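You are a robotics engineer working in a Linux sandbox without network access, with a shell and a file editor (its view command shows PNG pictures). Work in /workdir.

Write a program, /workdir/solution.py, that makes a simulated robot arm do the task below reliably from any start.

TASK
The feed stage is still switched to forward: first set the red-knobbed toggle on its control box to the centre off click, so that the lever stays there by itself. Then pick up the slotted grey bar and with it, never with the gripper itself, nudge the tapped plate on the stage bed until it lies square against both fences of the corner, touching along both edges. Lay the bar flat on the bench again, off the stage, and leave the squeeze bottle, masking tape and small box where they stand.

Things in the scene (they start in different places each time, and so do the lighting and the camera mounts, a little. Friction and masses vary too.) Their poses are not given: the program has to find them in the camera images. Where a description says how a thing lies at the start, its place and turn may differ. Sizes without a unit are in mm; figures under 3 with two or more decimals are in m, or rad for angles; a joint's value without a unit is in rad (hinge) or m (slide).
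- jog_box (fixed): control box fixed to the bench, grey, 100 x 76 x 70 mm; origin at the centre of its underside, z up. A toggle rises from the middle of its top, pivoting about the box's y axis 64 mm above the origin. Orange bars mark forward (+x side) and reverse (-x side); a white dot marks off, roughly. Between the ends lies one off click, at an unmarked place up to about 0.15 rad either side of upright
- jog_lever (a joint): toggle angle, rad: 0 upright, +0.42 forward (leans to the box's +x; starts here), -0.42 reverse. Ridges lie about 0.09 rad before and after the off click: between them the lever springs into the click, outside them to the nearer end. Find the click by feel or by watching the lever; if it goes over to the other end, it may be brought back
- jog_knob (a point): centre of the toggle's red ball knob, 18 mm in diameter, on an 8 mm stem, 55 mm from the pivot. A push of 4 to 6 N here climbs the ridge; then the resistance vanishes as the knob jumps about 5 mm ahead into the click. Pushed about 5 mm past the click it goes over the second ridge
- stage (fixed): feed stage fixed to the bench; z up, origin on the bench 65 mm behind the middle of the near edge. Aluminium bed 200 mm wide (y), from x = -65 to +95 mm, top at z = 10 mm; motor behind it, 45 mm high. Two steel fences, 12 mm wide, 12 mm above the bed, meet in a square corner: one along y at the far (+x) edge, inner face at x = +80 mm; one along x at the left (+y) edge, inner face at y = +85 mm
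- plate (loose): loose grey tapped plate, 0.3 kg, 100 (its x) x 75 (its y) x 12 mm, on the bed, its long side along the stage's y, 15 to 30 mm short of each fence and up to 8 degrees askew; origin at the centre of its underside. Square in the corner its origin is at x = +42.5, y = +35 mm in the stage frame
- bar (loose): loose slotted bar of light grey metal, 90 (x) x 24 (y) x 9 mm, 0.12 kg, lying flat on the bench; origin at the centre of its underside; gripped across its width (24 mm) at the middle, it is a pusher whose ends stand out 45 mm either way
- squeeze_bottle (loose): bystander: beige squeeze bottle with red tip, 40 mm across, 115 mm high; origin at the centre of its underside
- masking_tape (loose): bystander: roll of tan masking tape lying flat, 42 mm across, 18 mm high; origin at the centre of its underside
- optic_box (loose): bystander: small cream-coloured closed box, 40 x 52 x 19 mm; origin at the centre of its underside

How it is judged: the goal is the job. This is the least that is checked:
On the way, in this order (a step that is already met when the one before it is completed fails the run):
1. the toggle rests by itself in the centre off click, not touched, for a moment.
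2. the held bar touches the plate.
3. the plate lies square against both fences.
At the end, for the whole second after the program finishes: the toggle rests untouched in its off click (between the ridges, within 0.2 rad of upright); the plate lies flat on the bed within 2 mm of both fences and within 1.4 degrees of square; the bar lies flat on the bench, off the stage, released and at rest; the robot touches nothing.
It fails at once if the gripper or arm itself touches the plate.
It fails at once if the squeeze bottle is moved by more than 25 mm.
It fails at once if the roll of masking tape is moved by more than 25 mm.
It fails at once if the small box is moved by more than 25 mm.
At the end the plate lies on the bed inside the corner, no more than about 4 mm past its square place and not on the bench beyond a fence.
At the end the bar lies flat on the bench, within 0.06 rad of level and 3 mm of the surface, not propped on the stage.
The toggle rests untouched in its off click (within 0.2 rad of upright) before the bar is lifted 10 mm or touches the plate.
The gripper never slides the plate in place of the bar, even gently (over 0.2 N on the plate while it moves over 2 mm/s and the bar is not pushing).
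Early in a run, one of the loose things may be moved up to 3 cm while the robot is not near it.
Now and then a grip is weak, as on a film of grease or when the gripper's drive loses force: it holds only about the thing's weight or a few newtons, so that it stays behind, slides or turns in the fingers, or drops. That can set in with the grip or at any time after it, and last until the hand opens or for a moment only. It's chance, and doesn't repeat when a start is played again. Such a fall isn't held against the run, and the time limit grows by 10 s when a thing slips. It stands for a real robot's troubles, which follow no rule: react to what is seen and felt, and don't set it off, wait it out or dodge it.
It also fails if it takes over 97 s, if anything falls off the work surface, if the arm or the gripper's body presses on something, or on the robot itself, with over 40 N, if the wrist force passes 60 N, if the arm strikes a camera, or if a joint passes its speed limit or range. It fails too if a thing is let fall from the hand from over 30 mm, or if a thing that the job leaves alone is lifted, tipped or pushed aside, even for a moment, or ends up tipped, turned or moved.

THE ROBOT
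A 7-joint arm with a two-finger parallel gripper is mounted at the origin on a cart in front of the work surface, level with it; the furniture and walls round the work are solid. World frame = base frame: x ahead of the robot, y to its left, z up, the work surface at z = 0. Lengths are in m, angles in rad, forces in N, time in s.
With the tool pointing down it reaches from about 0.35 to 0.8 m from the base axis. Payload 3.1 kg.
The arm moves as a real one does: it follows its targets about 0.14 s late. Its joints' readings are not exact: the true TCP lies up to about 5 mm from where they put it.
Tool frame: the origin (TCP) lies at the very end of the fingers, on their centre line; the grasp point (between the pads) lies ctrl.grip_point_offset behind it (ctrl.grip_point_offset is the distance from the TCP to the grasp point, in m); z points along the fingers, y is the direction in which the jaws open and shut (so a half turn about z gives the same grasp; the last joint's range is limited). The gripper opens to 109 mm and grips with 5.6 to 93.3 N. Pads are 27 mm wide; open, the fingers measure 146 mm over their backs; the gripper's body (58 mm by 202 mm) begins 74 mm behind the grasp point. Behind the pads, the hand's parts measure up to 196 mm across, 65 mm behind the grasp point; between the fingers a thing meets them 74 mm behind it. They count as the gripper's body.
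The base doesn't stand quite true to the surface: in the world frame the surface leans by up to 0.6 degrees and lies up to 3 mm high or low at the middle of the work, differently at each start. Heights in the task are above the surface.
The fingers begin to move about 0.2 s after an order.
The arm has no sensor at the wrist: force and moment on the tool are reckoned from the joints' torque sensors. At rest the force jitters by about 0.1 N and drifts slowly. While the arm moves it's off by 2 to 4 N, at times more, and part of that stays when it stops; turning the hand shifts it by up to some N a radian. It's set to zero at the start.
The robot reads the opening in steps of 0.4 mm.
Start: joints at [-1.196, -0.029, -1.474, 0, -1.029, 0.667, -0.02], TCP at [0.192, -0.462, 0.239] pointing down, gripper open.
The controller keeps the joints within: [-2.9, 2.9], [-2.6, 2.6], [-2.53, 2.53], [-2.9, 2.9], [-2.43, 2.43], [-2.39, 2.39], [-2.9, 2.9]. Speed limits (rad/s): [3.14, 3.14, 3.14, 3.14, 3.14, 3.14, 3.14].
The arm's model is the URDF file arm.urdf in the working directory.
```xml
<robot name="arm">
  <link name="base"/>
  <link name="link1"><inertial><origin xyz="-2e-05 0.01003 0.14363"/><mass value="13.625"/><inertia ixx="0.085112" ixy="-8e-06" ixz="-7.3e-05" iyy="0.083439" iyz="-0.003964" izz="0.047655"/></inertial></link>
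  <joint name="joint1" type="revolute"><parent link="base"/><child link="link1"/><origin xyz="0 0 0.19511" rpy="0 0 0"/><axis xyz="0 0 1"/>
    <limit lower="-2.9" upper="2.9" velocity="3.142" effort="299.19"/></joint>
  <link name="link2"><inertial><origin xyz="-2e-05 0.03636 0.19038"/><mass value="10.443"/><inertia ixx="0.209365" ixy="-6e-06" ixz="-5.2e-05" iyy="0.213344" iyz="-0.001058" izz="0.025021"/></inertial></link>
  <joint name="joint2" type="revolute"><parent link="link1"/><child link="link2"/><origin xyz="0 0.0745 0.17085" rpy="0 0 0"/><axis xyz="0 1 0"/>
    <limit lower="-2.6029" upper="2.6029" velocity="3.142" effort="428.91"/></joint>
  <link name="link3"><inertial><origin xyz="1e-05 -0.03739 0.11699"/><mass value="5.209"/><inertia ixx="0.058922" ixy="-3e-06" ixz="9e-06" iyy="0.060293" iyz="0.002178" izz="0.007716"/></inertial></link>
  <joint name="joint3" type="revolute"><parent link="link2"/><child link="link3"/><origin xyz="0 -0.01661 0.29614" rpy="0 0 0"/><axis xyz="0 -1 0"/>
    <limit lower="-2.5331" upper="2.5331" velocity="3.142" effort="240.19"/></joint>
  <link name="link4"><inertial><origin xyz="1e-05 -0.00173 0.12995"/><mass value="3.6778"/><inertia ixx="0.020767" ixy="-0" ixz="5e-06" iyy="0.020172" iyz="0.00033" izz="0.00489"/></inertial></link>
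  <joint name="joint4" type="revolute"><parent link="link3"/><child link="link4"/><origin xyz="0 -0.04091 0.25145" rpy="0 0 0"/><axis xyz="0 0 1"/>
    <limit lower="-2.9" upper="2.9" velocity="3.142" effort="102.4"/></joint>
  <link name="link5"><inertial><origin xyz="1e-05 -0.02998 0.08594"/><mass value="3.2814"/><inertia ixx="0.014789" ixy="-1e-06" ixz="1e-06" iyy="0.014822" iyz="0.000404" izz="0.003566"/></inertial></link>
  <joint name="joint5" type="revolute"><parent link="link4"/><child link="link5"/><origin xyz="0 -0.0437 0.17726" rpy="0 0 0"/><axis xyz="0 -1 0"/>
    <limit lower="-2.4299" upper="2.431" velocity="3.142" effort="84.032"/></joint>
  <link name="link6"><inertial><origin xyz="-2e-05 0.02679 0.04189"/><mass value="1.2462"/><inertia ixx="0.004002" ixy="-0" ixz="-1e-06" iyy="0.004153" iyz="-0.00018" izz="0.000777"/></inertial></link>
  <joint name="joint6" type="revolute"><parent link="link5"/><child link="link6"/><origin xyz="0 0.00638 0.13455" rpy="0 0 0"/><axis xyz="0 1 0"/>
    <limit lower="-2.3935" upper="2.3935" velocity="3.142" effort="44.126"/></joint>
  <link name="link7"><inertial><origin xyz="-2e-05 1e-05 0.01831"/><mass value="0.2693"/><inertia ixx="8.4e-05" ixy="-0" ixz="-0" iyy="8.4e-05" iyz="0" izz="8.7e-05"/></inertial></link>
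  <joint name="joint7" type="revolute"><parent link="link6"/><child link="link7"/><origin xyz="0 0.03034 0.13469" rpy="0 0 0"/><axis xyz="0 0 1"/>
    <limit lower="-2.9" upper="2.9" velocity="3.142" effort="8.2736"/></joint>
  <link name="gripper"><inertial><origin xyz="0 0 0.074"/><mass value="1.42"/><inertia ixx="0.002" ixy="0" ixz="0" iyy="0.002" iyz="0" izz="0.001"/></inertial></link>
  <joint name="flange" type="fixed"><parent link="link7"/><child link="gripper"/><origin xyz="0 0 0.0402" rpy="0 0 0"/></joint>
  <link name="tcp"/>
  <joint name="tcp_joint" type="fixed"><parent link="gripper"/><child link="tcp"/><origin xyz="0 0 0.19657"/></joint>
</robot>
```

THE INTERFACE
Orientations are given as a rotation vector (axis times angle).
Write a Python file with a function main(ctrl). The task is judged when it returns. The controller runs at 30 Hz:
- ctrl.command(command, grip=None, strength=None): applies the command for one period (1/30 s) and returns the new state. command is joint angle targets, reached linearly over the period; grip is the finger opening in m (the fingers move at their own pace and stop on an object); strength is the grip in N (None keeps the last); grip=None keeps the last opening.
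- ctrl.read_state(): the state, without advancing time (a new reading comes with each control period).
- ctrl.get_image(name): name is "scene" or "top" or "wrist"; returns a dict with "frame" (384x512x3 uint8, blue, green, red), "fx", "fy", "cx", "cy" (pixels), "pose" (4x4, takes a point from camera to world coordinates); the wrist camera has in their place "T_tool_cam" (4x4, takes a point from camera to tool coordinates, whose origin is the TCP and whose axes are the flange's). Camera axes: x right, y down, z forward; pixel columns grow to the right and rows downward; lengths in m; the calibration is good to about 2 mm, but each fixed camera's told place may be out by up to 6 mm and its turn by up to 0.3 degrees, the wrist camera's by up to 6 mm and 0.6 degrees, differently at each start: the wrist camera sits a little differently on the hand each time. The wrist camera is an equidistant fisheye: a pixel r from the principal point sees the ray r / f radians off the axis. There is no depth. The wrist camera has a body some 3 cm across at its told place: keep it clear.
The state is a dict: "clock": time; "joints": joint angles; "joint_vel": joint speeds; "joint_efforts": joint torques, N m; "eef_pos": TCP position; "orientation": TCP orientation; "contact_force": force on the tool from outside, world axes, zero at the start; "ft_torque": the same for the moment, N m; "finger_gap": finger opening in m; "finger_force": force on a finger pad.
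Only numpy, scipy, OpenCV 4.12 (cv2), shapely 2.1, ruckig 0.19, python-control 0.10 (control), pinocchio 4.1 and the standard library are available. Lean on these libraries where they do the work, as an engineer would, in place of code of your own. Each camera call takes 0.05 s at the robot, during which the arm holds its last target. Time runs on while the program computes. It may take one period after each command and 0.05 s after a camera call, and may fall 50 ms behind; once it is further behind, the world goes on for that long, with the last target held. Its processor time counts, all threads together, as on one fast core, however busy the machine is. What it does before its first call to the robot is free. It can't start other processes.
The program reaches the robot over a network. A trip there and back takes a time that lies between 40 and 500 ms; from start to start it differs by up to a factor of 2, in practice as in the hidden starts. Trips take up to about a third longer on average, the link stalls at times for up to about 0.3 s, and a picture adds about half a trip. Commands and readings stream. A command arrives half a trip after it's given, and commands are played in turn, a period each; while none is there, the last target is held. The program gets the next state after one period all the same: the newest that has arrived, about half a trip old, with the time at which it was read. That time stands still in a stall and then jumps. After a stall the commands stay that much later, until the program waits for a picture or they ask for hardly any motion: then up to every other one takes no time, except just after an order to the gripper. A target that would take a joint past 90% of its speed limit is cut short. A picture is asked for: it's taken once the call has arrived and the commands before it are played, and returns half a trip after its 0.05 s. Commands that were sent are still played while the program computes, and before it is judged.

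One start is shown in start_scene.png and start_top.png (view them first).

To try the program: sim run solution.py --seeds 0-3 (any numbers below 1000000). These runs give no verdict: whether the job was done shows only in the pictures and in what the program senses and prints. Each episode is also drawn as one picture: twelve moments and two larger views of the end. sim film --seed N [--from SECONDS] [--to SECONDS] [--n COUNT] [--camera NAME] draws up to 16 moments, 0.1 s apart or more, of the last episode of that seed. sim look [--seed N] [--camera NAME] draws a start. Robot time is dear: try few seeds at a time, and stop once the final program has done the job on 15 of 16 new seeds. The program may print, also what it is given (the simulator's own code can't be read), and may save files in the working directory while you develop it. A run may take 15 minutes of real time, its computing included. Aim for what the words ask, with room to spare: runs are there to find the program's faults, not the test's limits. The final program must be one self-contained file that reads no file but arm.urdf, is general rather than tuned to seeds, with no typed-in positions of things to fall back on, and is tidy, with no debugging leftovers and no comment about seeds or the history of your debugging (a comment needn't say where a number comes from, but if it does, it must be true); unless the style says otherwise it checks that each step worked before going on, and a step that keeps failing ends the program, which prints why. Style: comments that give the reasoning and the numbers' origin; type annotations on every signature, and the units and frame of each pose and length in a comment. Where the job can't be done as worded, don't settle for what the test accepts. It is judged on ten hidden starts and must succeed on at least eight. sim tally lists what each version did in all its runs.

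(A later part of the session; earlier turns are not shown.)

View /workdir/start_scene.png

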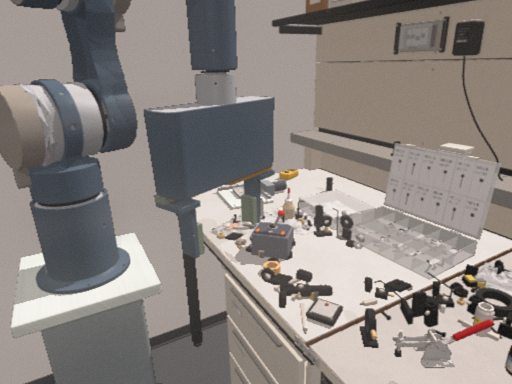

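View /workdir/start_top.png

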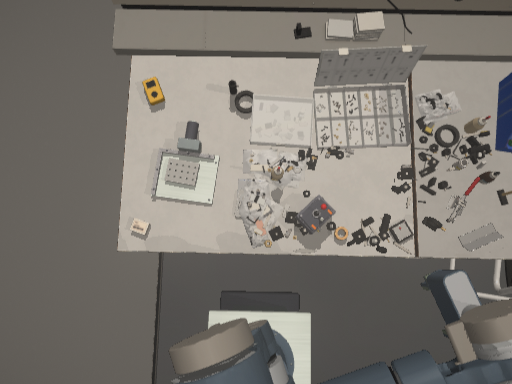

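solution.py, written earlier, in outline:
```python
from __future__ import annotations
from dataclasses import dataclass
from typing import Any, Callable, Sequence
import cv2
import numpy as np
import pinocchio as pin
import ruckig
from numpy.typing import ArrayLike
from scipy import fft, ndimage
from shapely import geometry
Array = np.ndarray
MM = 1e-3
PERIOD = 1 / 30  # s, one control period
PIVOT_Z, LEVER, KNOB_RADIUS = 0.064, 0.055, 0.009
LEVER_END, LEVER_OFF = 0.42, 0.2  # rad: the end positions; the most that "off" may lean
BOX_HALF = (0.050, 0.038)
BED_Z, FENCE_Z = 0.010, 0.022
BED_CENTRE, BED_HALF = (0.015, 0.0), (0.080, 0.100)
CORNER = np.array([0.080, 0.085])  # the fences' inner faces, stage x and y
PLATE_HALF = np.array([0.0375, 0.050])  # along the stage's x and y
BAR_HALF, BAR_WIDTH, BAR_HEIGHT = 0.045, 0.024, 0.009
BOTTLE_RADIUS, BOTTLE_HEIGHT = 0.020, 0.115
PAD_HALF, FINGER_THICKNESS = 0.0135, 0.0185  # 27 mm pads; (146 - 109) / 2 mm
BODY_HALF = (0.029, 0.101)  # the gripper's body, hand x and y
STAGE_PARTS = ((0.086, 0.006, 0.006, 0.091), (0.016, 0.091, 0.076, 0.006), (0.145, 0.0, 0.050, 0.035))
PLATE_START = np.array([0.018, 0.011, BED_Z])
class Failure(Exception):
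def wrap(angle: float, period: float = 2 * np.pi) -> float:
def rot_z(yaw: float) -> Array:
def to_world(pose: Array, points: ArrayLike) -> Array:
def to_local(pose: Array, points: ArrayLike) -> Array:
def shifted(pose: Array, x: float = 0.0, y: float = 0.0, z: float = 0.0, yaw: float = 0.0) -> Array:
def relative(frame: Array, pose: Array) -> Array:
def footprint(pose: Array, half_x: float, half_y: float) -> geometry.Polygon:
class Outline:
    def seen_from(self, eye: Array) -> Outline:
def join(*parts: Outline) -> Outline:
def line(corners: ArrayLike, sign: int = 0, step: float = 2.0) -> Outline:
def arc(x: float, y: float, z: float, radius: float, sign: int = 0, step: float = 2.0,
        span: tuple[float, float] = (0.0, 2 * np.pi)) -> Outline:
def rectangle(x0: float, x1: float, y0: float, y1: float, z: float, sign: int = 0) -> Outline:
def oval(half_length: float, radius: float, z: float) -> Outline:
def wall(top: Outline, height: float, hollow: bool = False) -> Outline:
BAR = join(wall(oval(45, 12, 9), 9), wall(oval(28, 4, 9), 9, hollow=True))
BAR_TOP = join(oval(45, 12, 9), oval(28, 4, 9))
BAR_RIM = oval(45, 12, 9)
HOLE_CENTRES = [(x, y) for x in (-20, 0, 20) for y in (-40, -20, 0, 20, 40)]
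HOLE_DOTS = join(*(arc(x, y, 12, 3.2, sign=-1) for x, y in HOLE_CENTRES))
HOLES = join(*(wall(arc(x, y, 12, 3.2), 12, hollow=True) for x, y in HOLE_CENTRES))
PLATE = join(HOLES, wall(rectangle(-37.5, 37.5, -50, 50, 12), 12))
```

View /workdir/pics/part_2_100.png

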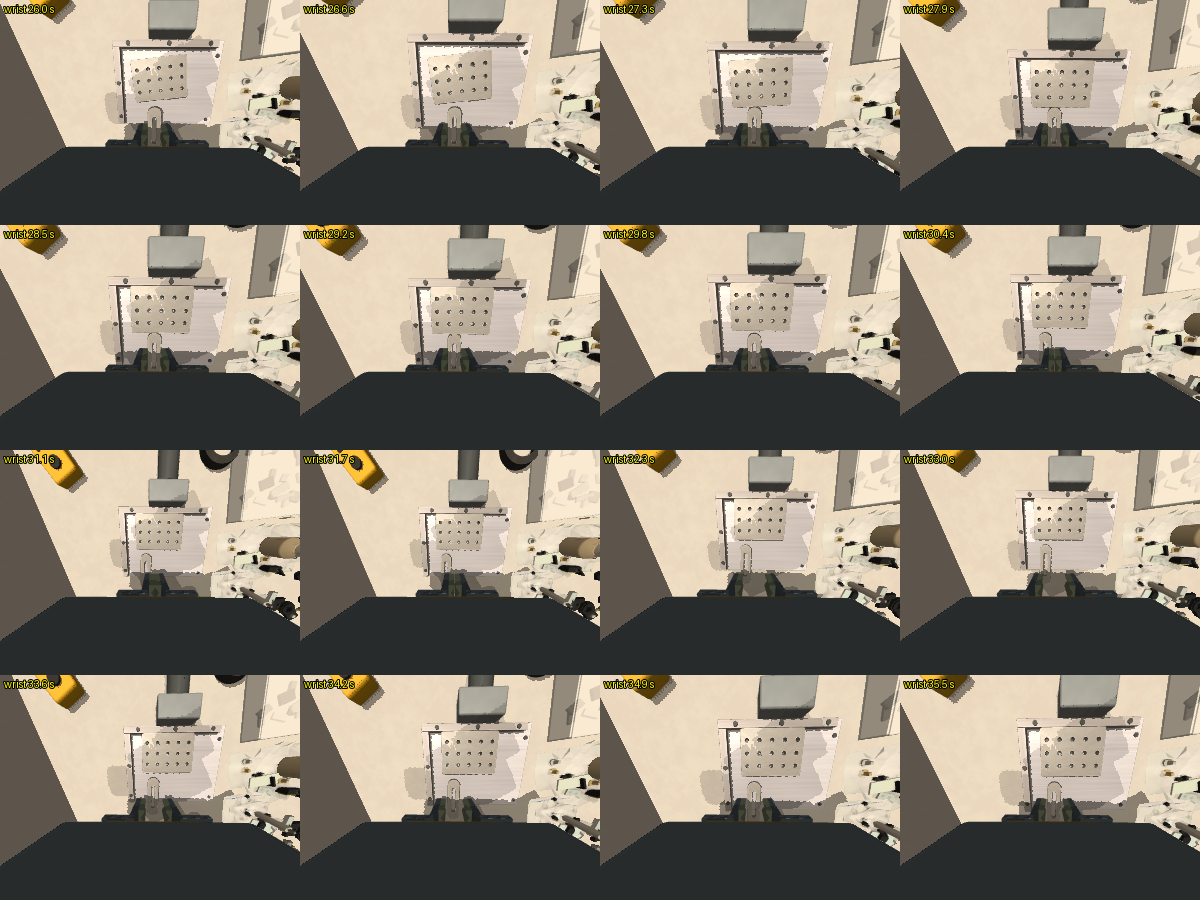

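```bash
cd /workdir && sim run solution.py --seeds 104-107 2>&1 | tee dev/final2.txt
```

```text
seed 104: ran (49.8 s, 2.63 s of it while the program computed)
  peaks (forces smoothed over 0.04 s; joint_speed as a share of its limit): {'wrist_N': 13.51, 'joint_speed': 0.63}
  printed:
    toggle off at +0.10 rad
    done: the plate is 0.0 and -0.1 mm from the fences, the bar on the bench
seed 105: ran (48.29 s, 1.86 s of it while the program computed)
  peaks (forces smoothed over 0.04 s; joint_speed as a share of its limit): {'wrist_N': 9.15, 'joint_speed': 0.56}
  printed:
    toggle off at -0.05 rad
    done: the plate is 0.1 and -0.0 mm from the fences, the bar on the bench
seed 106: stopped at 97.01 s: out of time (97.01 s, 3.02 s of it while the program computed)
  peaks (forces smoothed over 0.04 s; joint_speed as a share of its limit): {'wrist_N': 9.55, 'joint_speed': 0.57}
  printed:
    toggle off at -0.11 rad
    the bar hangs low in the fingers: it will be gripped afresh
    the bar hangs low in the fingers: it will be gripped afresh
    the bar hangs low in the fingers: it will be gripped afresh
    the bar hangs low in the fingers: it will be gripped afresh
seed 107: ran (52.61 s, 2.7 s of it while the program computed)
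  peaks (forces smoothed over 0.04 s; joint_speed as a share of its limit): {'wrist_N': 10.92, 'joint_speed': 0.56}
  printed:
    toggle off at -0.11 rad
    done: the plate is 0.0 and -0.0 mm from the fences, the bar on the bench
seed 104 drawn, picture: /workdir/pics/film_43_104.png
seed 105 drawn, picture: /workdir/pics/film_43_105.png
seed 106 drawn, picture: /workdir/pics/film_43_106.png
seed 107 drawn, picture: /workdir/pics/film_43_107.png
4 run
```

View /workdir/pics/film_43_106.png

```bash
cd /workdir && sim film --seed 106 --from 18 --to 42 --n 16 --camera wrist; cat dev/hook.py; cat dev/show.py
```

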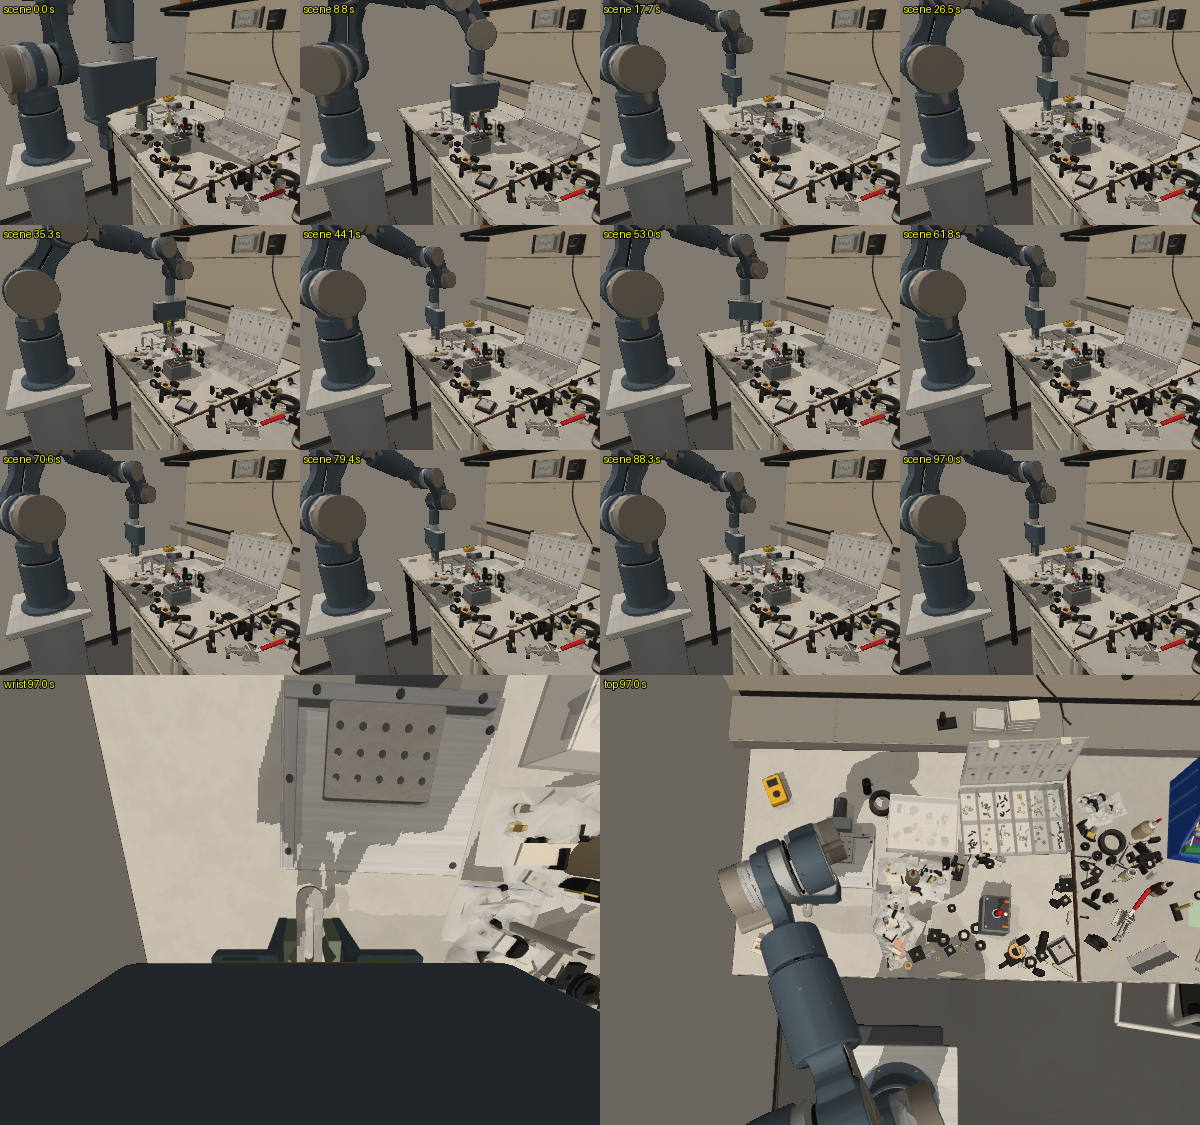

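```text
picture: /workdir/pics/part_3_106.png


# ---- development wrapper: records states and pictures
import pickle as _pickle, time as _time, os as _os
_inner = main
class _Tap:
    def __init__(s, c): s.c = c; s.log = []; s.ims = []; s.grip_point_offset = c.grip_point_offset
    def read_state(s): return s.c.read_state()
    def command(s, q, grip=None, strength=None):
        st = s.c.command(q, grip=grip, strength=strength); s.log.append((np.array(q), grip, st)); return st
    def get_image(s, n):
        im = s.c.get_image(n); s.ims.append(dict(im, st=s.c.read_state(), name=n)); return im
def main(ctrl):
    np.set_printoptions(precision=4, suppress=True)
    t = _Tap(ctrl)
    try: _inner(t)
    finally:
        name = 'data/run_%d.pkl' % (_time.time_ns() // 1000 % 10**10 + int(t.ims[0]['frame'].sum()) % 1000)
        _pickle.dump((t.log, t.ims), open(name, 'wb')); print('saved', name)
import sys,pickle,cv2,numpy as np
import matplotlib; matplotlib.use('Agg'); import matplotlib.pyplot as plt
log,ims=pickle.load(open(f'data/{sys.argv[1]}.pkl','rb')); a0=int(sys.argv[2]); 
fr=[cv2.putText(i['frame'][:300].copy(),'%d t=%.1f'%(k,i['st']['clock']),(10,290),0,.7,(0,255,255),2) for k,i in enumerate(ims)][a0:a0+16]
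fr+=[fr[0]*0]*(-len(fr)%4)
cv2.imwrite('pics/m.png',np.vstack([np.hstack(fr[i:i+4]) for i in range(0,len(fr),4)]))
t=np.array([l[2]['clock'] for l in log]); F=np.array([l[2]['contact_force'] for l in log]); P=np.array([l[2]['eef_pos'] for l in log])
f,a=plt.subplots(3,1,figsize=(18,11),sharex=True); a[0].plot(t,F); a[1].plot(t,P); a[2].plot(t,[l[2]['finger_gap']*1e3 for l in log],t,[l[2]['finger_force'] for l in log]); a[2].set_ylim(0,60)
for x in a: x.grid(); x.locator_params(nbins=25,axis='x')
plt.tight_layout(); plt.savefig('pics/p.png')
```

View /workdir/pics/part_3_106.png

```bash
cd /workdir && cat > dev/go.sh <<'EOF'
#!/bin/bash
# usage: go.sh seeds tag [extra hook file]
cd /workdir; cat solution.py dev/hook.py $3 > dev/try.py
sim run dev/try.py --seeds $1 > dev/last_$2.txt 2>&1; cat dev/last_$2.txt
awk -v t=$2 '/^seed [0-9]+:/{s=$2; sub(":","",s)} /saved data/{print "mv " $2 " data/" t s ".pkl"}' dev/last_$2.txt | sh
EOF
cat > dev/stop.py <<'EOF'

_low = Job.lower
def _lower(self, z, speed):
    r = _low(self, z, speed)
    print('lower', round(self.robot.state['clock'],2), 'goal', round(z,4), 'at', self.robot.pose, 'stage', self.stage, 'rest', self.rest, r)
    if self.robot.state['clock'] > 52: raise SystemError('enough')
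    return r
Job.lower = _lower
EOF
dev/go.sh 106 L dev/stop.py
```

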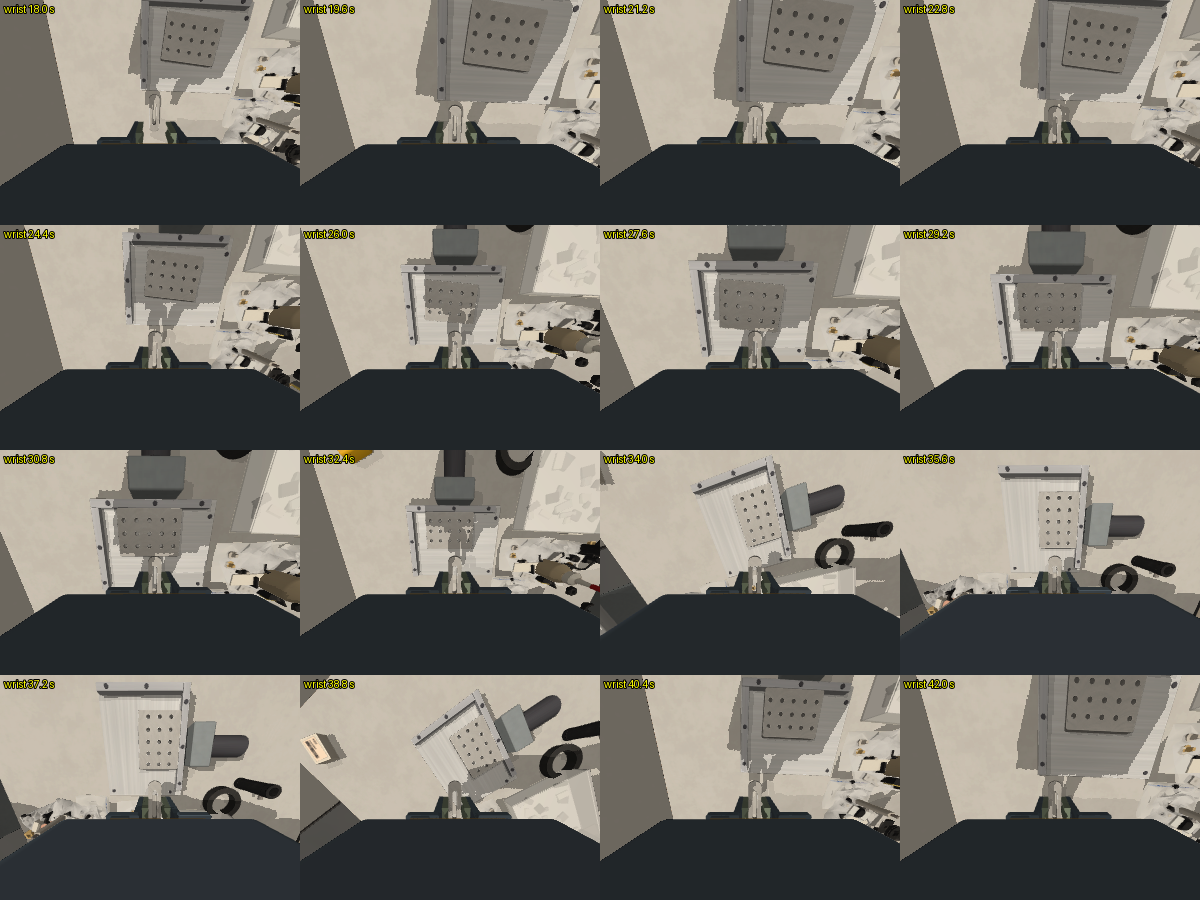

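```text
seed 106: stopped at 58.62 s: the program stopped with an error, or used up its computing time (58.62 s, 2.32 s of it while the program computed)
  peaks (forces smoothed over 0.04 s; joint_speed as a share of its limit): {'wrist_N': 9.66, 'joint_speed': 0.59}
  printed:
    Traceback (most recent call last):
      File "/workdir/dev/try.py", line 1129, in main
        try: _inner(t)
             ~~~~~~^^^
      File "/workdir/dev/try.py", line 1111, in main
        Job(ctrl).run()
        ~~~~~~~~~~~~~^^
      File "/workdir/dev/try.py", line 1093, in run
        self.pick_up(bar)
        ~~~~~~~~~~~~^^^^^
      File "/workdir/dev/try.py", line 917, in pick_up
        if not self.lower(hand[2] - 12 * MM, TOUCH_SPEED):
               ~~~~~~~~~~^^^^^^^^^^^^^^^^^^^^^^^^^^^^^^^^
      File "/workdir/dev/try.py", line 1138, in _lower
        if self.robot.state['clock'] > 52: raise SystemError('enough')
                                           ^^^^^^^^^^^^^^^^^^^^^^^^^^^
    SystemError: enough
    toggle off at -0.10 rad
    lower 20.61 goal -0.0095 at [0.5287 0.2455 0.0032 0.0121] stage [ 0.6444  0.1762  0.0025 -0.0268] rest None True
    lower 26.42 goal 0.0193 at [ 0.5792  0.177   0.0257 -0.0258] stage [ 0.6445  0.1765  0.0038 -0.0255] rest [0.527  0.2465 0.0032 0.0121] False
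    lower 35.24 goal 0.0178 at [0.6756 0.0817 0.0467 1.5434] stage [ 0.6447  0.1771  0.0023 -0.0268] rest [0.527  0.2465 0.0032 0.0121] True
    the bar hangs low in the fingers: it will be gripped afresh
    lower 40.84 goal 0.0132 at [0.5285 0.2466 0.0196 0.0121] stage [ 0.6447  0.1771  0.0023 -0.0268] rest [0.527  0.2465 0.0032 0.0121] False
    lower 42.61 goal 0.0037 at [0.529  0.2468 0.0062 0.0121] stage [ 0.6447  0.1771  0.0023 -0.0268] rest [0.527  0.2465 0.0032 0.0121] True
    lower 48.51 goal -0.0097 at [0.5286 0.2472 0.0031 0.0078] stage [ 0.6447  0.1771  0.0023 -0.0268] rest [0.527  0.2465 0.0032 0.0121] True
    the bar is not in the hand: it will be gripped afresh
    lower 58.59 goal -0.0097 at [ 0.5306  0.2341  0.0031 -0.0924] stage [ 0.6447  0.1771  0.0023 -0.0268] rest [0.527  0.2465 0.0032 0.0121] True
    saved data/run_8264428335.pkl
seed 106 drawn, picture: /workdir/pics/film_44_106.png
1 run
```

```bash
cd /workdir && python - <<'EOF'
import pickle,numpy as np
import matplotlib; matplotlib.use('Agg'); import matplotlib.pyplot as plt
log,ims=pickle.load(open('data/L106.pkl','rb'))
t=np.array([l[2]['clock'] for l in log]); F=np.array([l[2]['contact_force'] for l in log]); P=np.array([l[2]['eef_pos'] for l in log]); V=np.array([l[2]['joint_vel'] for l in log]);T=np.array([l[2]['ft_torque'] for l in log])
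f,a=plt.subplots(4,1,figsize=(18,12),sharex=True); a[0].plot(t,F); a[1].plot(t,P[:,2]); a[1].set_ylim(0,.09); a[2].plot(t,[l[2]['finger_gap']*1e3 for l in log],t,[l[2]['finger_force'] for l in log]); a[2].set_ylim(0,60); a[3].plot(t,V); a[3].set_ylim(-.3,.3)
for x in a: x.grid(); x.locator_params(nbins=25,axis='x'); x.set_xlim(18,45)
plt.tight_layout(); plt.savefig('pics/p.png')
EOF
ls data | head -80
```

View /workdir/pics/p.png

```text
L106.pkl
R.pk
a1.pkl
a12.pkl
a20.pkl
a24.pkl
a25.pkl
b0.pkl
b3.pkl
c1.pkl
c12.pkl
c20.pkl
c5.pkl
d36.pkl
d37.pkl
d43.pkl
d56.pkl
d61.pkl
d73.pkl
e37.pkl
e43.pkl
e73.pkl
f2.pkl
f7.pkl
f9.pkl
g73.pkl
h10.pkl
h14.pkl
h2.pkl
h43.pkl
i10.pkl
i4.pkl
i50.pkl
i71.pkl
j25.pkl
p0.pkl
p1.pkl
rows.pk
set.pk
```

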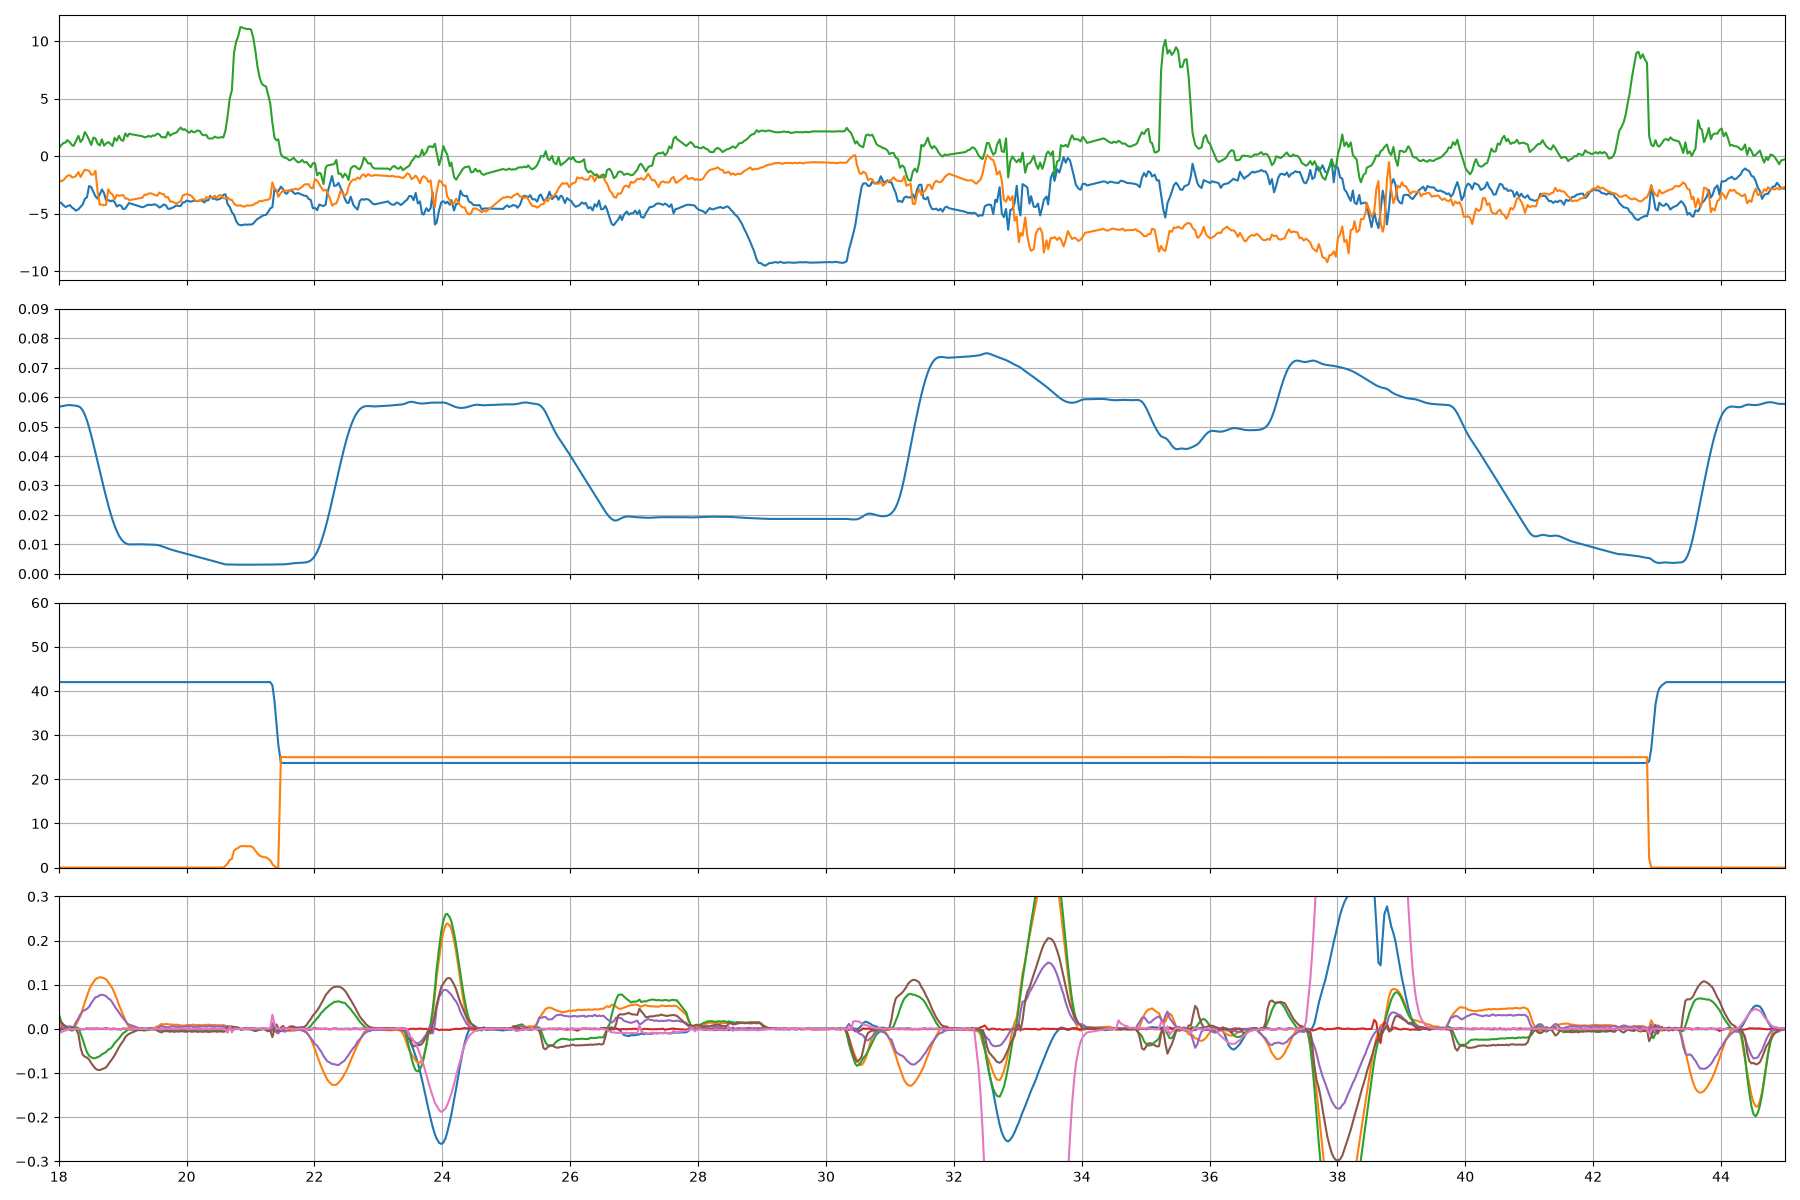

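```bash
cd /workdir && cat dev/off.py | head -60; ls looks | wc -l; ls looks | head -20; python - <<'EOF'
import pickle,numpy as np,cv2,sys
sys.path.insert(0,'/workdir')
import solution as S
log,ims=pickle.load(open('data/L106.pkl','rb'))
print([(k,i['name'],round(i['st']['clock'],1)) for k,i in enumerate(ims)])
im=ims[0]
v=S.View(im['frame'].astype(np.float32),np.array([im['fx'],im['fy']]),np.array([im['cx'],im['cy']]),im['pose'],False,None)
print(v.pose)
k=5
fr=cv2.resize(im['frame'],None,fx=k,fy=k,interpolation=cv2.INTER_CUBIC)
hand=np.array([0.6756,0.0817,0.0467,1.5434])
for hx,hy,c in ((0.045,0.012,(0,0,255)),(0.0135,0.03,(0,255,0))):
    p=v.project(S.to_world(hand,[(sx*hx,sy*hy,0) for sx,sy in ((1,1),(-1,1),(-1,-1),(1,-1))]))
    cv2.polylines(fr,[np.rint((p+.5)*k).astype(np.int32)],True,c,1)
cv2.imwrite('pics/m.png',fr[70*k:260*k,130*k:370*k])
EOF
```

View /workdir/pics/m.png

```text
import sys,time,pickle; sys.path.insert(0,'dev')
from p1_vision import *
import base
np.set_printoptions(precision=4,suppress=True,linewidth=200)
FLIP=np.diag([-1,1,-1,1.])
def mk(im,mount,hand=None):
    H=base.fk(im['st']['joints'])@FLIP if hand is None else hand
    v=View(im['frame'].astype(np.float32),np.array([im['fx'],im['fy']]),np.array([im['cx'],im['cy']]),H@mount,True,np.ones((384,512),np.float32))
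    if hand is None: v.clear=unblocked(v,H,im['st']['finger_gap'])
    return v
def load(name):
    log,ims=pickle.load(open(f'data/{name}.pkl','rb'))[:2]; t=ims[0]
    top=View(t['frame'].astype(np.float32),np.array([t['fx'],t['fy']]),np.array([t['cx'],t['cy']]),t['pose'],False,np.ones((384,512),np.float32))
    w=[i for i in ims if 'T_tool_cam' in i]; m=FLIP@w[0]['T_tool_cam']
    p,su=locate(mk(w[0],m,np.eye(4)),fingers(w[0]['st']['finger_gap']),np.zeros(4),.009,0,.006)
    M=np.eye(4); M[:3,:3]=rot_z(p[3]); M[:3,3]=p[:3]; m=np.linalg.inv(M)@m
    return top,[mk(i,m) for i in w],w,log
def draw(img,v,o,p,col,s):
    o=o.seen_from(to_local(p,v.eye))
    for u in v.project(to_world(p,o.points)): cv2.circle(img,tuple(np.rint((u+.5)*s-.5).astype(int).tolist()),0,col,-1)
def big(v,s): return cv2.resize((v.frame*(.6+.4*v.clear[...,None])).astype(np.uint8),None,fx=s,fy=s,interpolation=cv2.INTER_CUBIC)
def orth(v,pose,z,half,res):
    g=np.arange(-half,half+1e-9,res); X,Y=np.meshgrid(g,-g); px=v.project(to_world(pose,np.dstack([X,Y,z+0*X]))).astype(np.float32)
    return cv2.remap(v.frame,px,None,cv2.INTER_CUBIC), sample(v.clear,px)
78
top_0.png
top_1.png
top_10.png
top_11.png
top_12.png
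top_13.png
top_14.png
top_15.png
top_16.png
top_17.png
top_18.png
top_19.png
top_2.png
top_20.png
top_21.png
top_22.png
top_23.png
top_24.png
top_25.png
top_26.png
[(0, 'top', 0.1), (1, 'wrist', 0.6), (2, 'wrist', 2.8), (3, 'wrist', 9.4), (4, 'wrist', 12.5), (5, 'wrist', 15.0), (6, 'wrist', 17.1), (7, 'wrist', 23.1), (8, 'wrist', 24.8), (9, 'wrist', 29.9), (10, 'wrist', 32.1), (11, 'wrist', 34.2), (12, 'wrist', 45.1), (13, 'wrist', 50.9), (14, 'wrist', 55.1)]
[[ 0.01596159 -0.97934097  0.20158494  0.25849639]
 [-0.99987103 -0.01599207  0.0014775  -0.00390256]
 [ 0.00177678 -0.20158253 -0.97946992  1.38174296]
 [ 0.          0.          0.          1.        ]]
```

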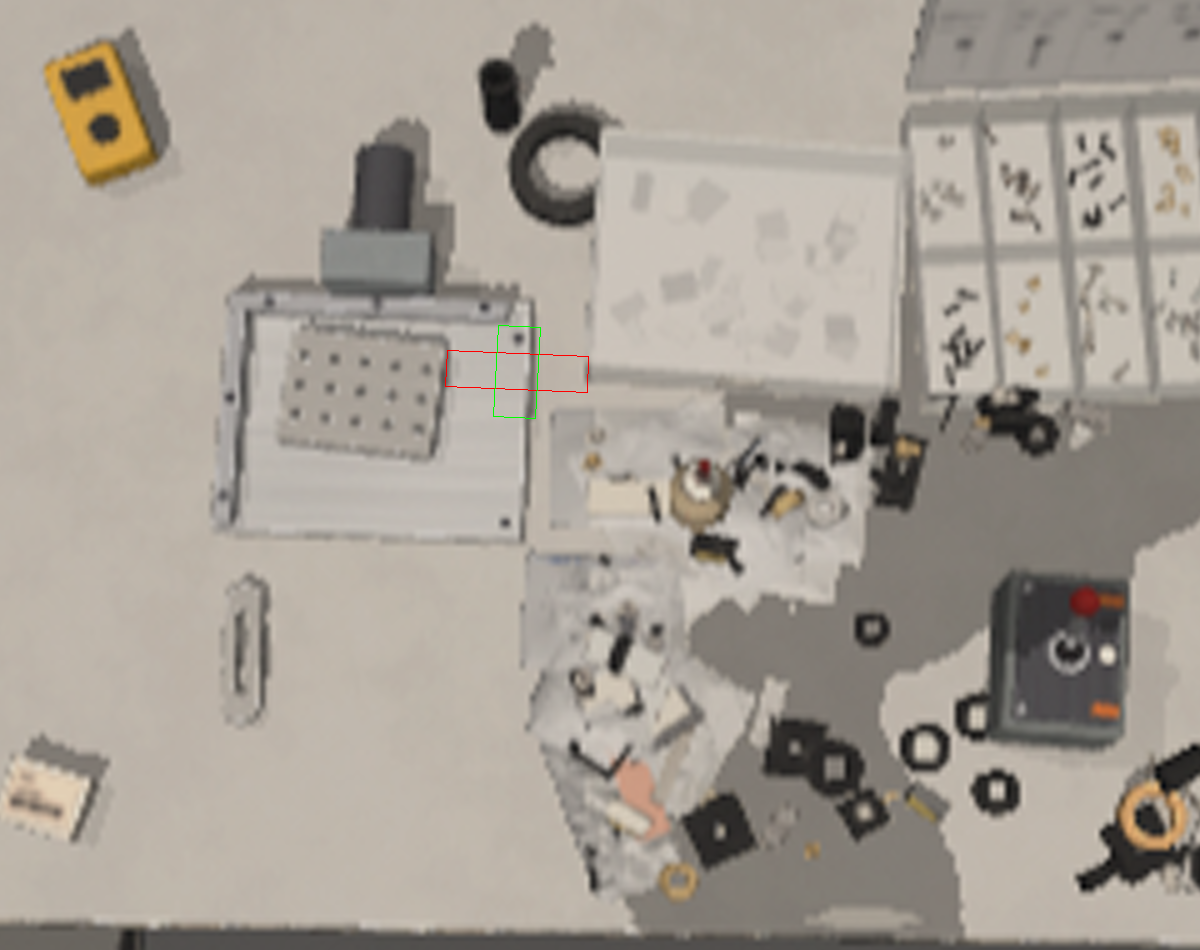

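```bash
cd /workdir && cat > dev/room.py <<'EOF'
import pickle,numpy as np,cv2,sys,glob
sys.path.insert(0,'/workdir')
import solution as S
np.set_printoptions(precision=4,suppress=True,linewidth=200)
log,ims=pickle.load(open('data/L106.pkl','rb')); im=ims[0]
def mk(fr): return S.View(fr.astype(np.float32),np.array([im['fx'],im['fy']]),np.array([im['cx'],im['cy']]),im['pose'],False,np.ones((384,512),np.float32))
rows=[];tiles=[]
for n in range(78):
    fr=cv2.imread(f'looks/top_{n}.png')
    if fr is None: continue
    if fr.shape[1]!=512: fr=cv2.resize(fr,(512,384),interpolation=cv2.INTER_AREA)
    v=mk(fr)
    try: p=S.Job.spot_plate(v)
    except S.Failure: continue
    rows.append((n,p,v))
pickle.dump([(n,p) for n,p,v in rows],open('data/plates.pk','wb'))
rows.sort(key=lambda r:r[1][1])
for n,p,v in rows[:30]: print(n,p)
P=np.array([r[1] for r in rows]); print(P.min(0),P.max(0))
for n,p,v in rows[:20]:
    xs=np.arange(.88,.45,-.00125); ys=np.arange(.3,-.18,-.00125); Y,X=np.meshgrid(ys,xs)
    o=S.sample(v.frame,v.project(np.dstack([X,Y,.03+0*X]))).astype(np.uint8)
    cv2.putText(o,str(n),(5,20),0,.7,(0,0,255),2); tiles.append(o)
cv2.imwrite('pics/m.png',np.vstack([np.hstack(tiles[i:i+5]) for i in range(0,20,5)]))
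EOF
python dev/room.py
```

View /workdir/pics/m.png

```text
36 [0.511  0.072  0.01   0.0785]
14 [0.559  0.094  0.01   0.2356]
5 [ 0.565   0.104   0.01   -0.1571]
72 [ 0.613   0.124   0.01   -0.3142]
61 [0.633  0.16   0.01   0.2356]
39 [ 0.695   0.162   0.01   -0.1571]
49 [0.645  0.17   0.01   0.1571]
15 [ 0.665   0.176   0.01   -0.2356]
6 [ 0.605   0.178   0.01   -0.0785]
64 [0.645 0.18  0.01  0.   ]
75 [0.581  0.184  0.01   0.2356]
45 [0.677  0.186  0.01   0.1571]
77 [ 0.651   0.186   0.01   -0.1571]
16 [0.691  0.188  0.01   0.0785]
26 [0.665 0.19  0.01  0.   ]
52 [ 0.665   0.19    0.01   -0.3142]
58 [ 0.693   0.19    0.01   -0.2356]
0 [ 0.597   0.192   0.01   -0.1571]
1 [0.677  0.192  0.01   0.1571]
33 [ 0.659   0.192   0.01   -0.0785]
23 [ 0.675   0.194   0.01   -0.2356]
25 [0.673 0.194 0.01  0.   ]
53 [0.601  0.194  0.01   0.2356]
3 [0.663 0.196 0.01  0.   ]
43 [0.617  0.196  0.01   0.0785]
21 [ 0.649   0.198   0.01   -0.3142]
55 [0.679  0.2    0.01   0.0785]
22 [0.625  0.204  0.01   0.1571]
28 [ 0.679   0.204   0.01   -0.0785]
70 [0.689  0.208  0.01   0.0785]
[ 0.511   0.072   0.01   -0.3142] [0.695  0.342  0.01   0.3142]
```

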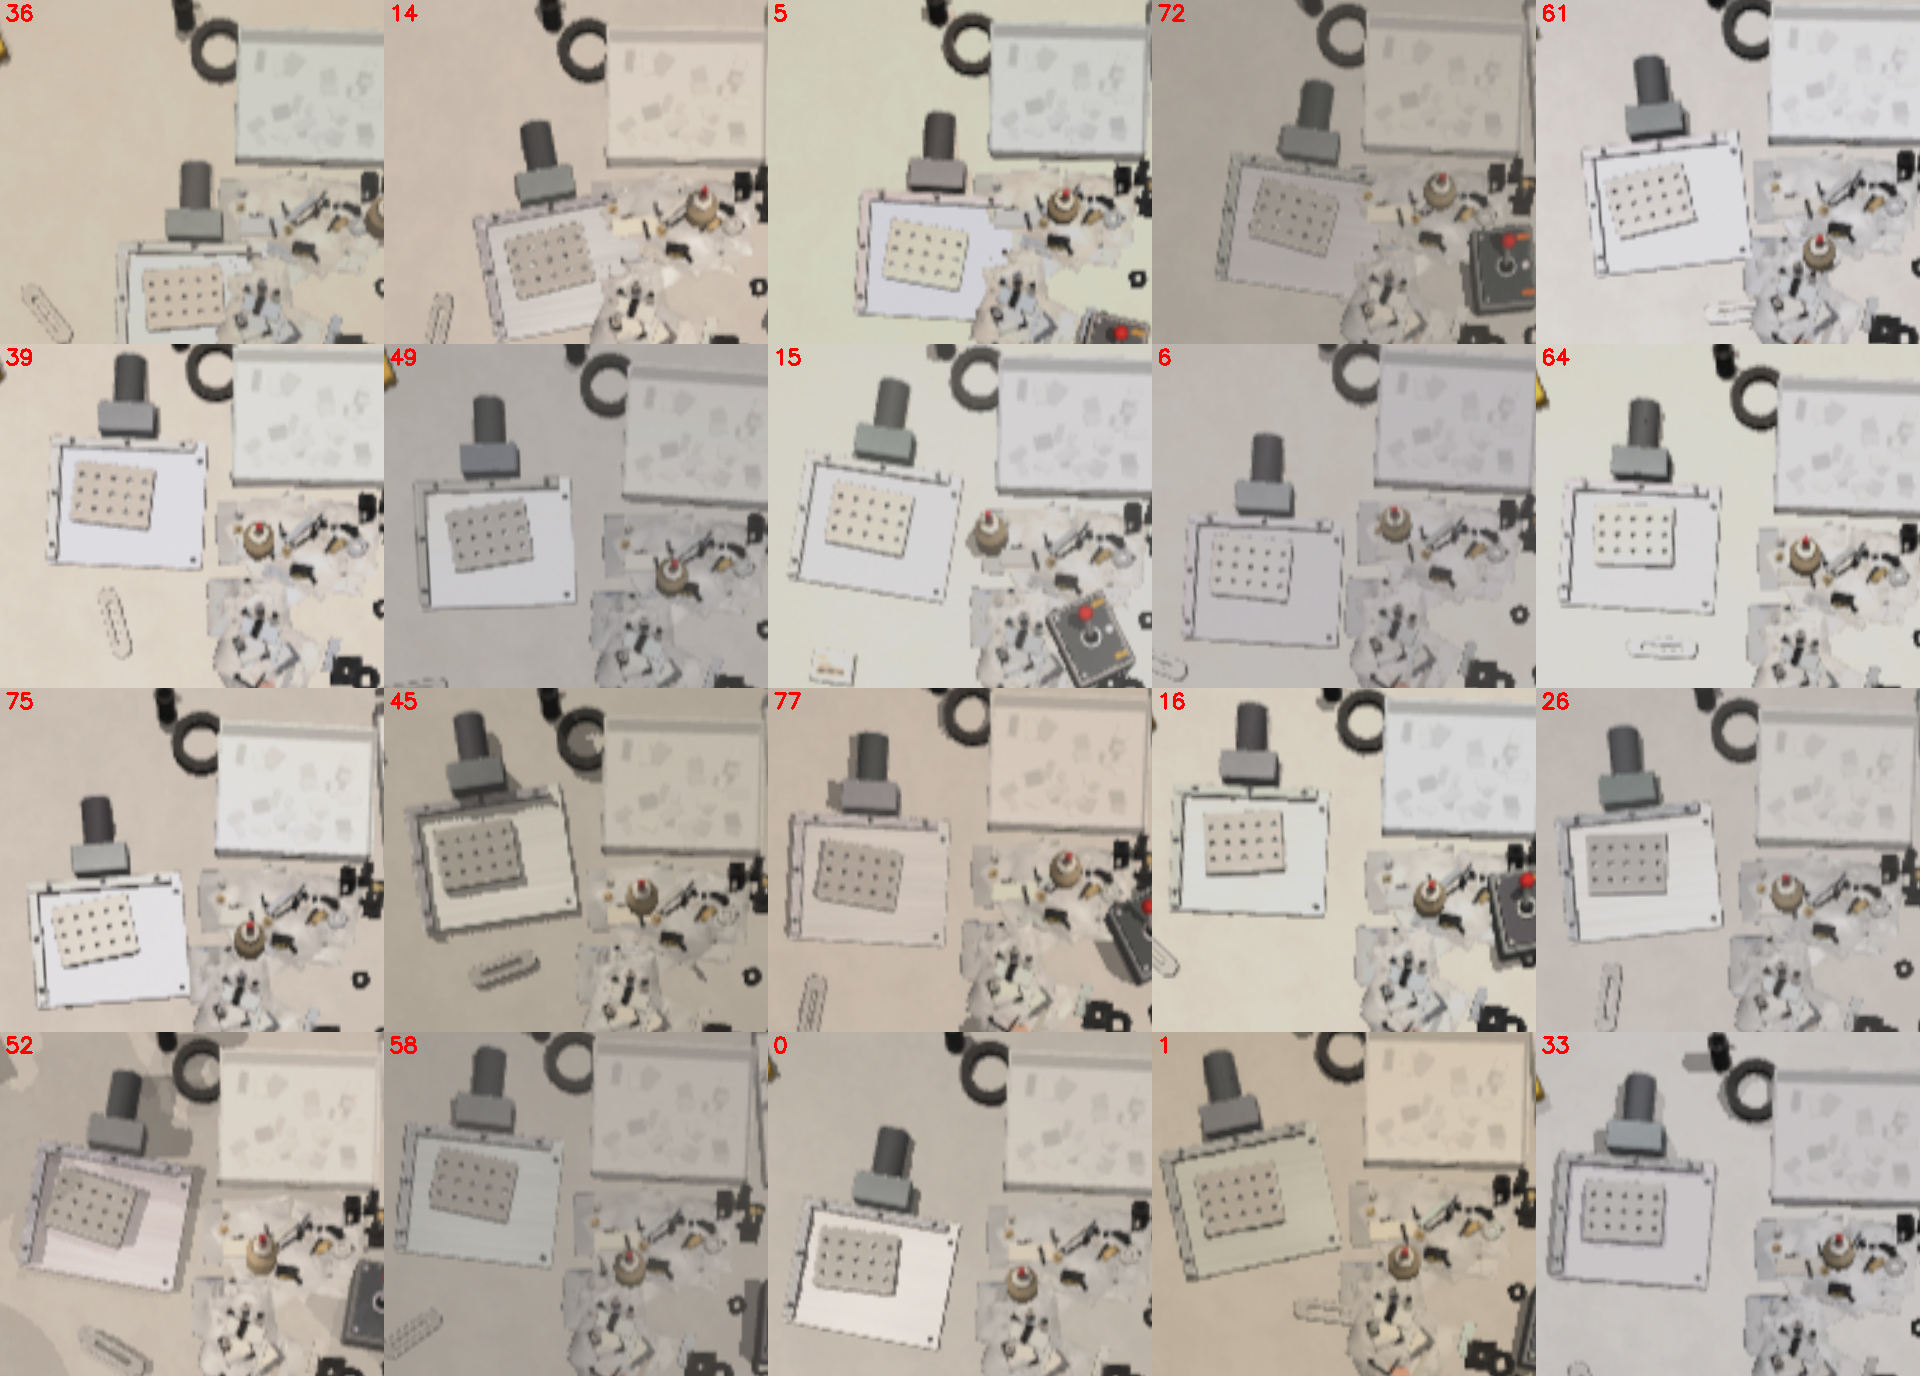

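```bash
cd /workdir && cat > dev/room2.py <<'EOF'
import pickle,numpy as np,cv2,sys
sys.path.insert(0,'/workdir')
import solution as S
from shapely import geometry as G
np.set_printoptions(precision=4,suppress=True,linewidth=200)
log,ims=pickle.load(open('data/L106.pkl','rb')); im=ims[0]
def mk(fr): return S.View(fr.astype(np.float32),np.array([im['fx'],im['fy']]),np.array([im['cx'],im['cy']]),im['pose'],False,np.ones((384,512),np.float32))
v0=mk(im['frame'])
def px(u,v,z): return v0.onto(v0.eye+v0.ray(np.array([u/5+130-.5,v/5+70-.5])),z)
c=[px(603,128,.045),px(902,150,.045),px(893,385,.045),px(590,366,.045)]
print(np.array(c))
ctr=np.mean(c,0); yaw=np.arctan2(*(c[0]-c[3]+c[1]-c[2])[1::-1]); tray0=np.r_[ctr[:2],0,yaw]
hx=np.linalg.norm(c[0]-c[3]+c[1]-c[2])/4; hy=np.linalg.norm(c[0]-c[1]+c[3]-c[2])/4
print(tray0,hx,hy)
# tray by template registration against this start
def orth(v,z=.04):
    xs=np.arange(.90,.64,-.001); ys=np.arange(.12,-.2,-.001); Y,X=np.meshgrid(ys,xs)
    g=np.log(S.sample(v.frame,v.project(np.dstack([X,Y,z+0*X]))).mean(2)+10); return (g-cv2.GaussianBlur(g,(0,0),5)).astype(np.float32)
T=orth(v0)[40:200,45:260]
out=[]
pl=dict(pickle.load(open('data/plates.pk','rb'))); pl[106]=S.Job.spot_plate(v0)
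for n,p in pl.items():
    fr=im['frame'] if n==106 else cv2.imread(f'looks/top_{n}.png')
    if fr.shape[1]!=512: fr=cv2.resize(fr,(512,384),interpolation=cv2.INTER_AREA)
    v=mk(fr)
    r=cv2.matchTemplate(orth(v),T,cv2.TM_CCOEFF_NORMED); i,j=np.unravel_index(r.argmax(),r.shape)
    tray=tray0+[-(i-40)*1e-3,-(j-45)*1e-3,0,0]
    p,_=S.refine(v,S.HOLE_DOTS,p,1e-4)
    st,su=S.locate(v,S.STAGE,S.shifted(p,*-S.PLATE_START),.025,.25,1e-4)
    reds=[v.onto(v.eye+v.ray(u),.11)[:2] for u,a in S.red_blobs(v)]
    reds=[b for b in reds if .45<b[0]<.72 and -.14<b[1]<.15]
    out.append((n,st,p,tray,reds))
pickle.dump((out,hx,hy),open('data/room.pk','wb'))
res=[]
for n,st,p,tray,reds in out:
    rel=S.relative(st,p); face=rel[1]-.05
    hand=S.shifted(st,.0345,face-.053,0,np.pi/2)
    bar=G.LineString(S.to_world(hand,[(-.033,0,0),(.033,0,0)])[:,:2]).buffer(.012)
    tr=S.footprint(tray,hx,hy); bed=S.footprint(S.shifted(st,.015),.08,.1)
    sd=lambda a,b:a.distance(b) if not a.intersects(b) else -min(k for k in np.arange(0,.03,.001) if not a.buffer(-k/2).intersects(b.buffer(-k/2)) or k>.028)
    db=min([bar.distance(G.Point(b))-.02 for b in reds],default=1); body=S.footprint(hand,.029,.101)
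    dy=min([body.distance(G.Point(b))-.02 for b in reds],default=1)
    res.append((min(sd(bar,tr),db,dy),n,face,tr.distance(bed),sd(bar,tr),min([bed.distance(G.Point(b))-.02 for b in reds],default=1),db,dy))
print('seed face tray-bed bar-tray bottle-bed bar-bottle body-bottle')
for r in sorted(res)[:22]: print(r[1],np.round(np.array(r[2:])*1e3))
print(np.round(np.sort([r[3] for r in res])[:12]*1e3),np.round(np.sort([r[5] for r in res])[:12]*1e3))
EOF
python dev/room2.py
```

```text
[[ 0.8421  0.0303  0.045 ]
 [ 0.8301 -0.1643  0.045 ]
 [ 0.6709 -0.1573  0.045 ]
 [ 0.6803  0.0353  0.045 ]]
[ 0.7558 -0.064   0.     -0.0374] 0.08026294853088292 0.09694184958581199
seed face tray-bed bar-tray bottle-bed bar-bottle body-bottle
15 [-40.  43.  37.  24. -13.   2.]
106 [-44.  41.   1.  95.  81.  70.]
39 [-31.  31.   2.  47.  58.  34.]
58 [-44.  37.   6.  82.  91.  56.]
28 [-38.  36.  12. 122.  89. 102.]
55 [-32.  37.  13.  69.  65.  55.]
45 [-29.  35.  13.  54.  82.  43.]
1 [-39.  49.  15.  67. 127.  51.]
5 [-40.  44.  92.  39.  21.  17.]
26 [-34.  49.  17.  59.  62.  43.]
10 [-43.  67.  77.  59.  18.  34.]
23 [-19.  21.  38.  28.  20.  28.]
16 [-43.  66.  25. 110.  97.  85.]
25 [-38.  51.  26.  86.  60.  66.]
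72 [-41.  25.  74.  49.  27.  26.]
6 [-36.  59.  95.  44.  34.  26.]
70 [-39.  56.  27.  78. 145.  65.]
14 [-36.  25.  67.  62.  29.  44.]
52 [-31.  32.  30.  84.  65.  71.]
49 [-45.  68.  32. 102.  90.  75.]
3 [-38.  69.  34.  73.  84.  54.]
61 [-31.  37.  34.  63.  94.  51.]
[21. 25. 25. 31. 32. 35. 36. 37. 37. 37. 41. 43.] [24. 28. 39. 44. 47. 49. 54. 59. 59. 59. 62. 62.]
```

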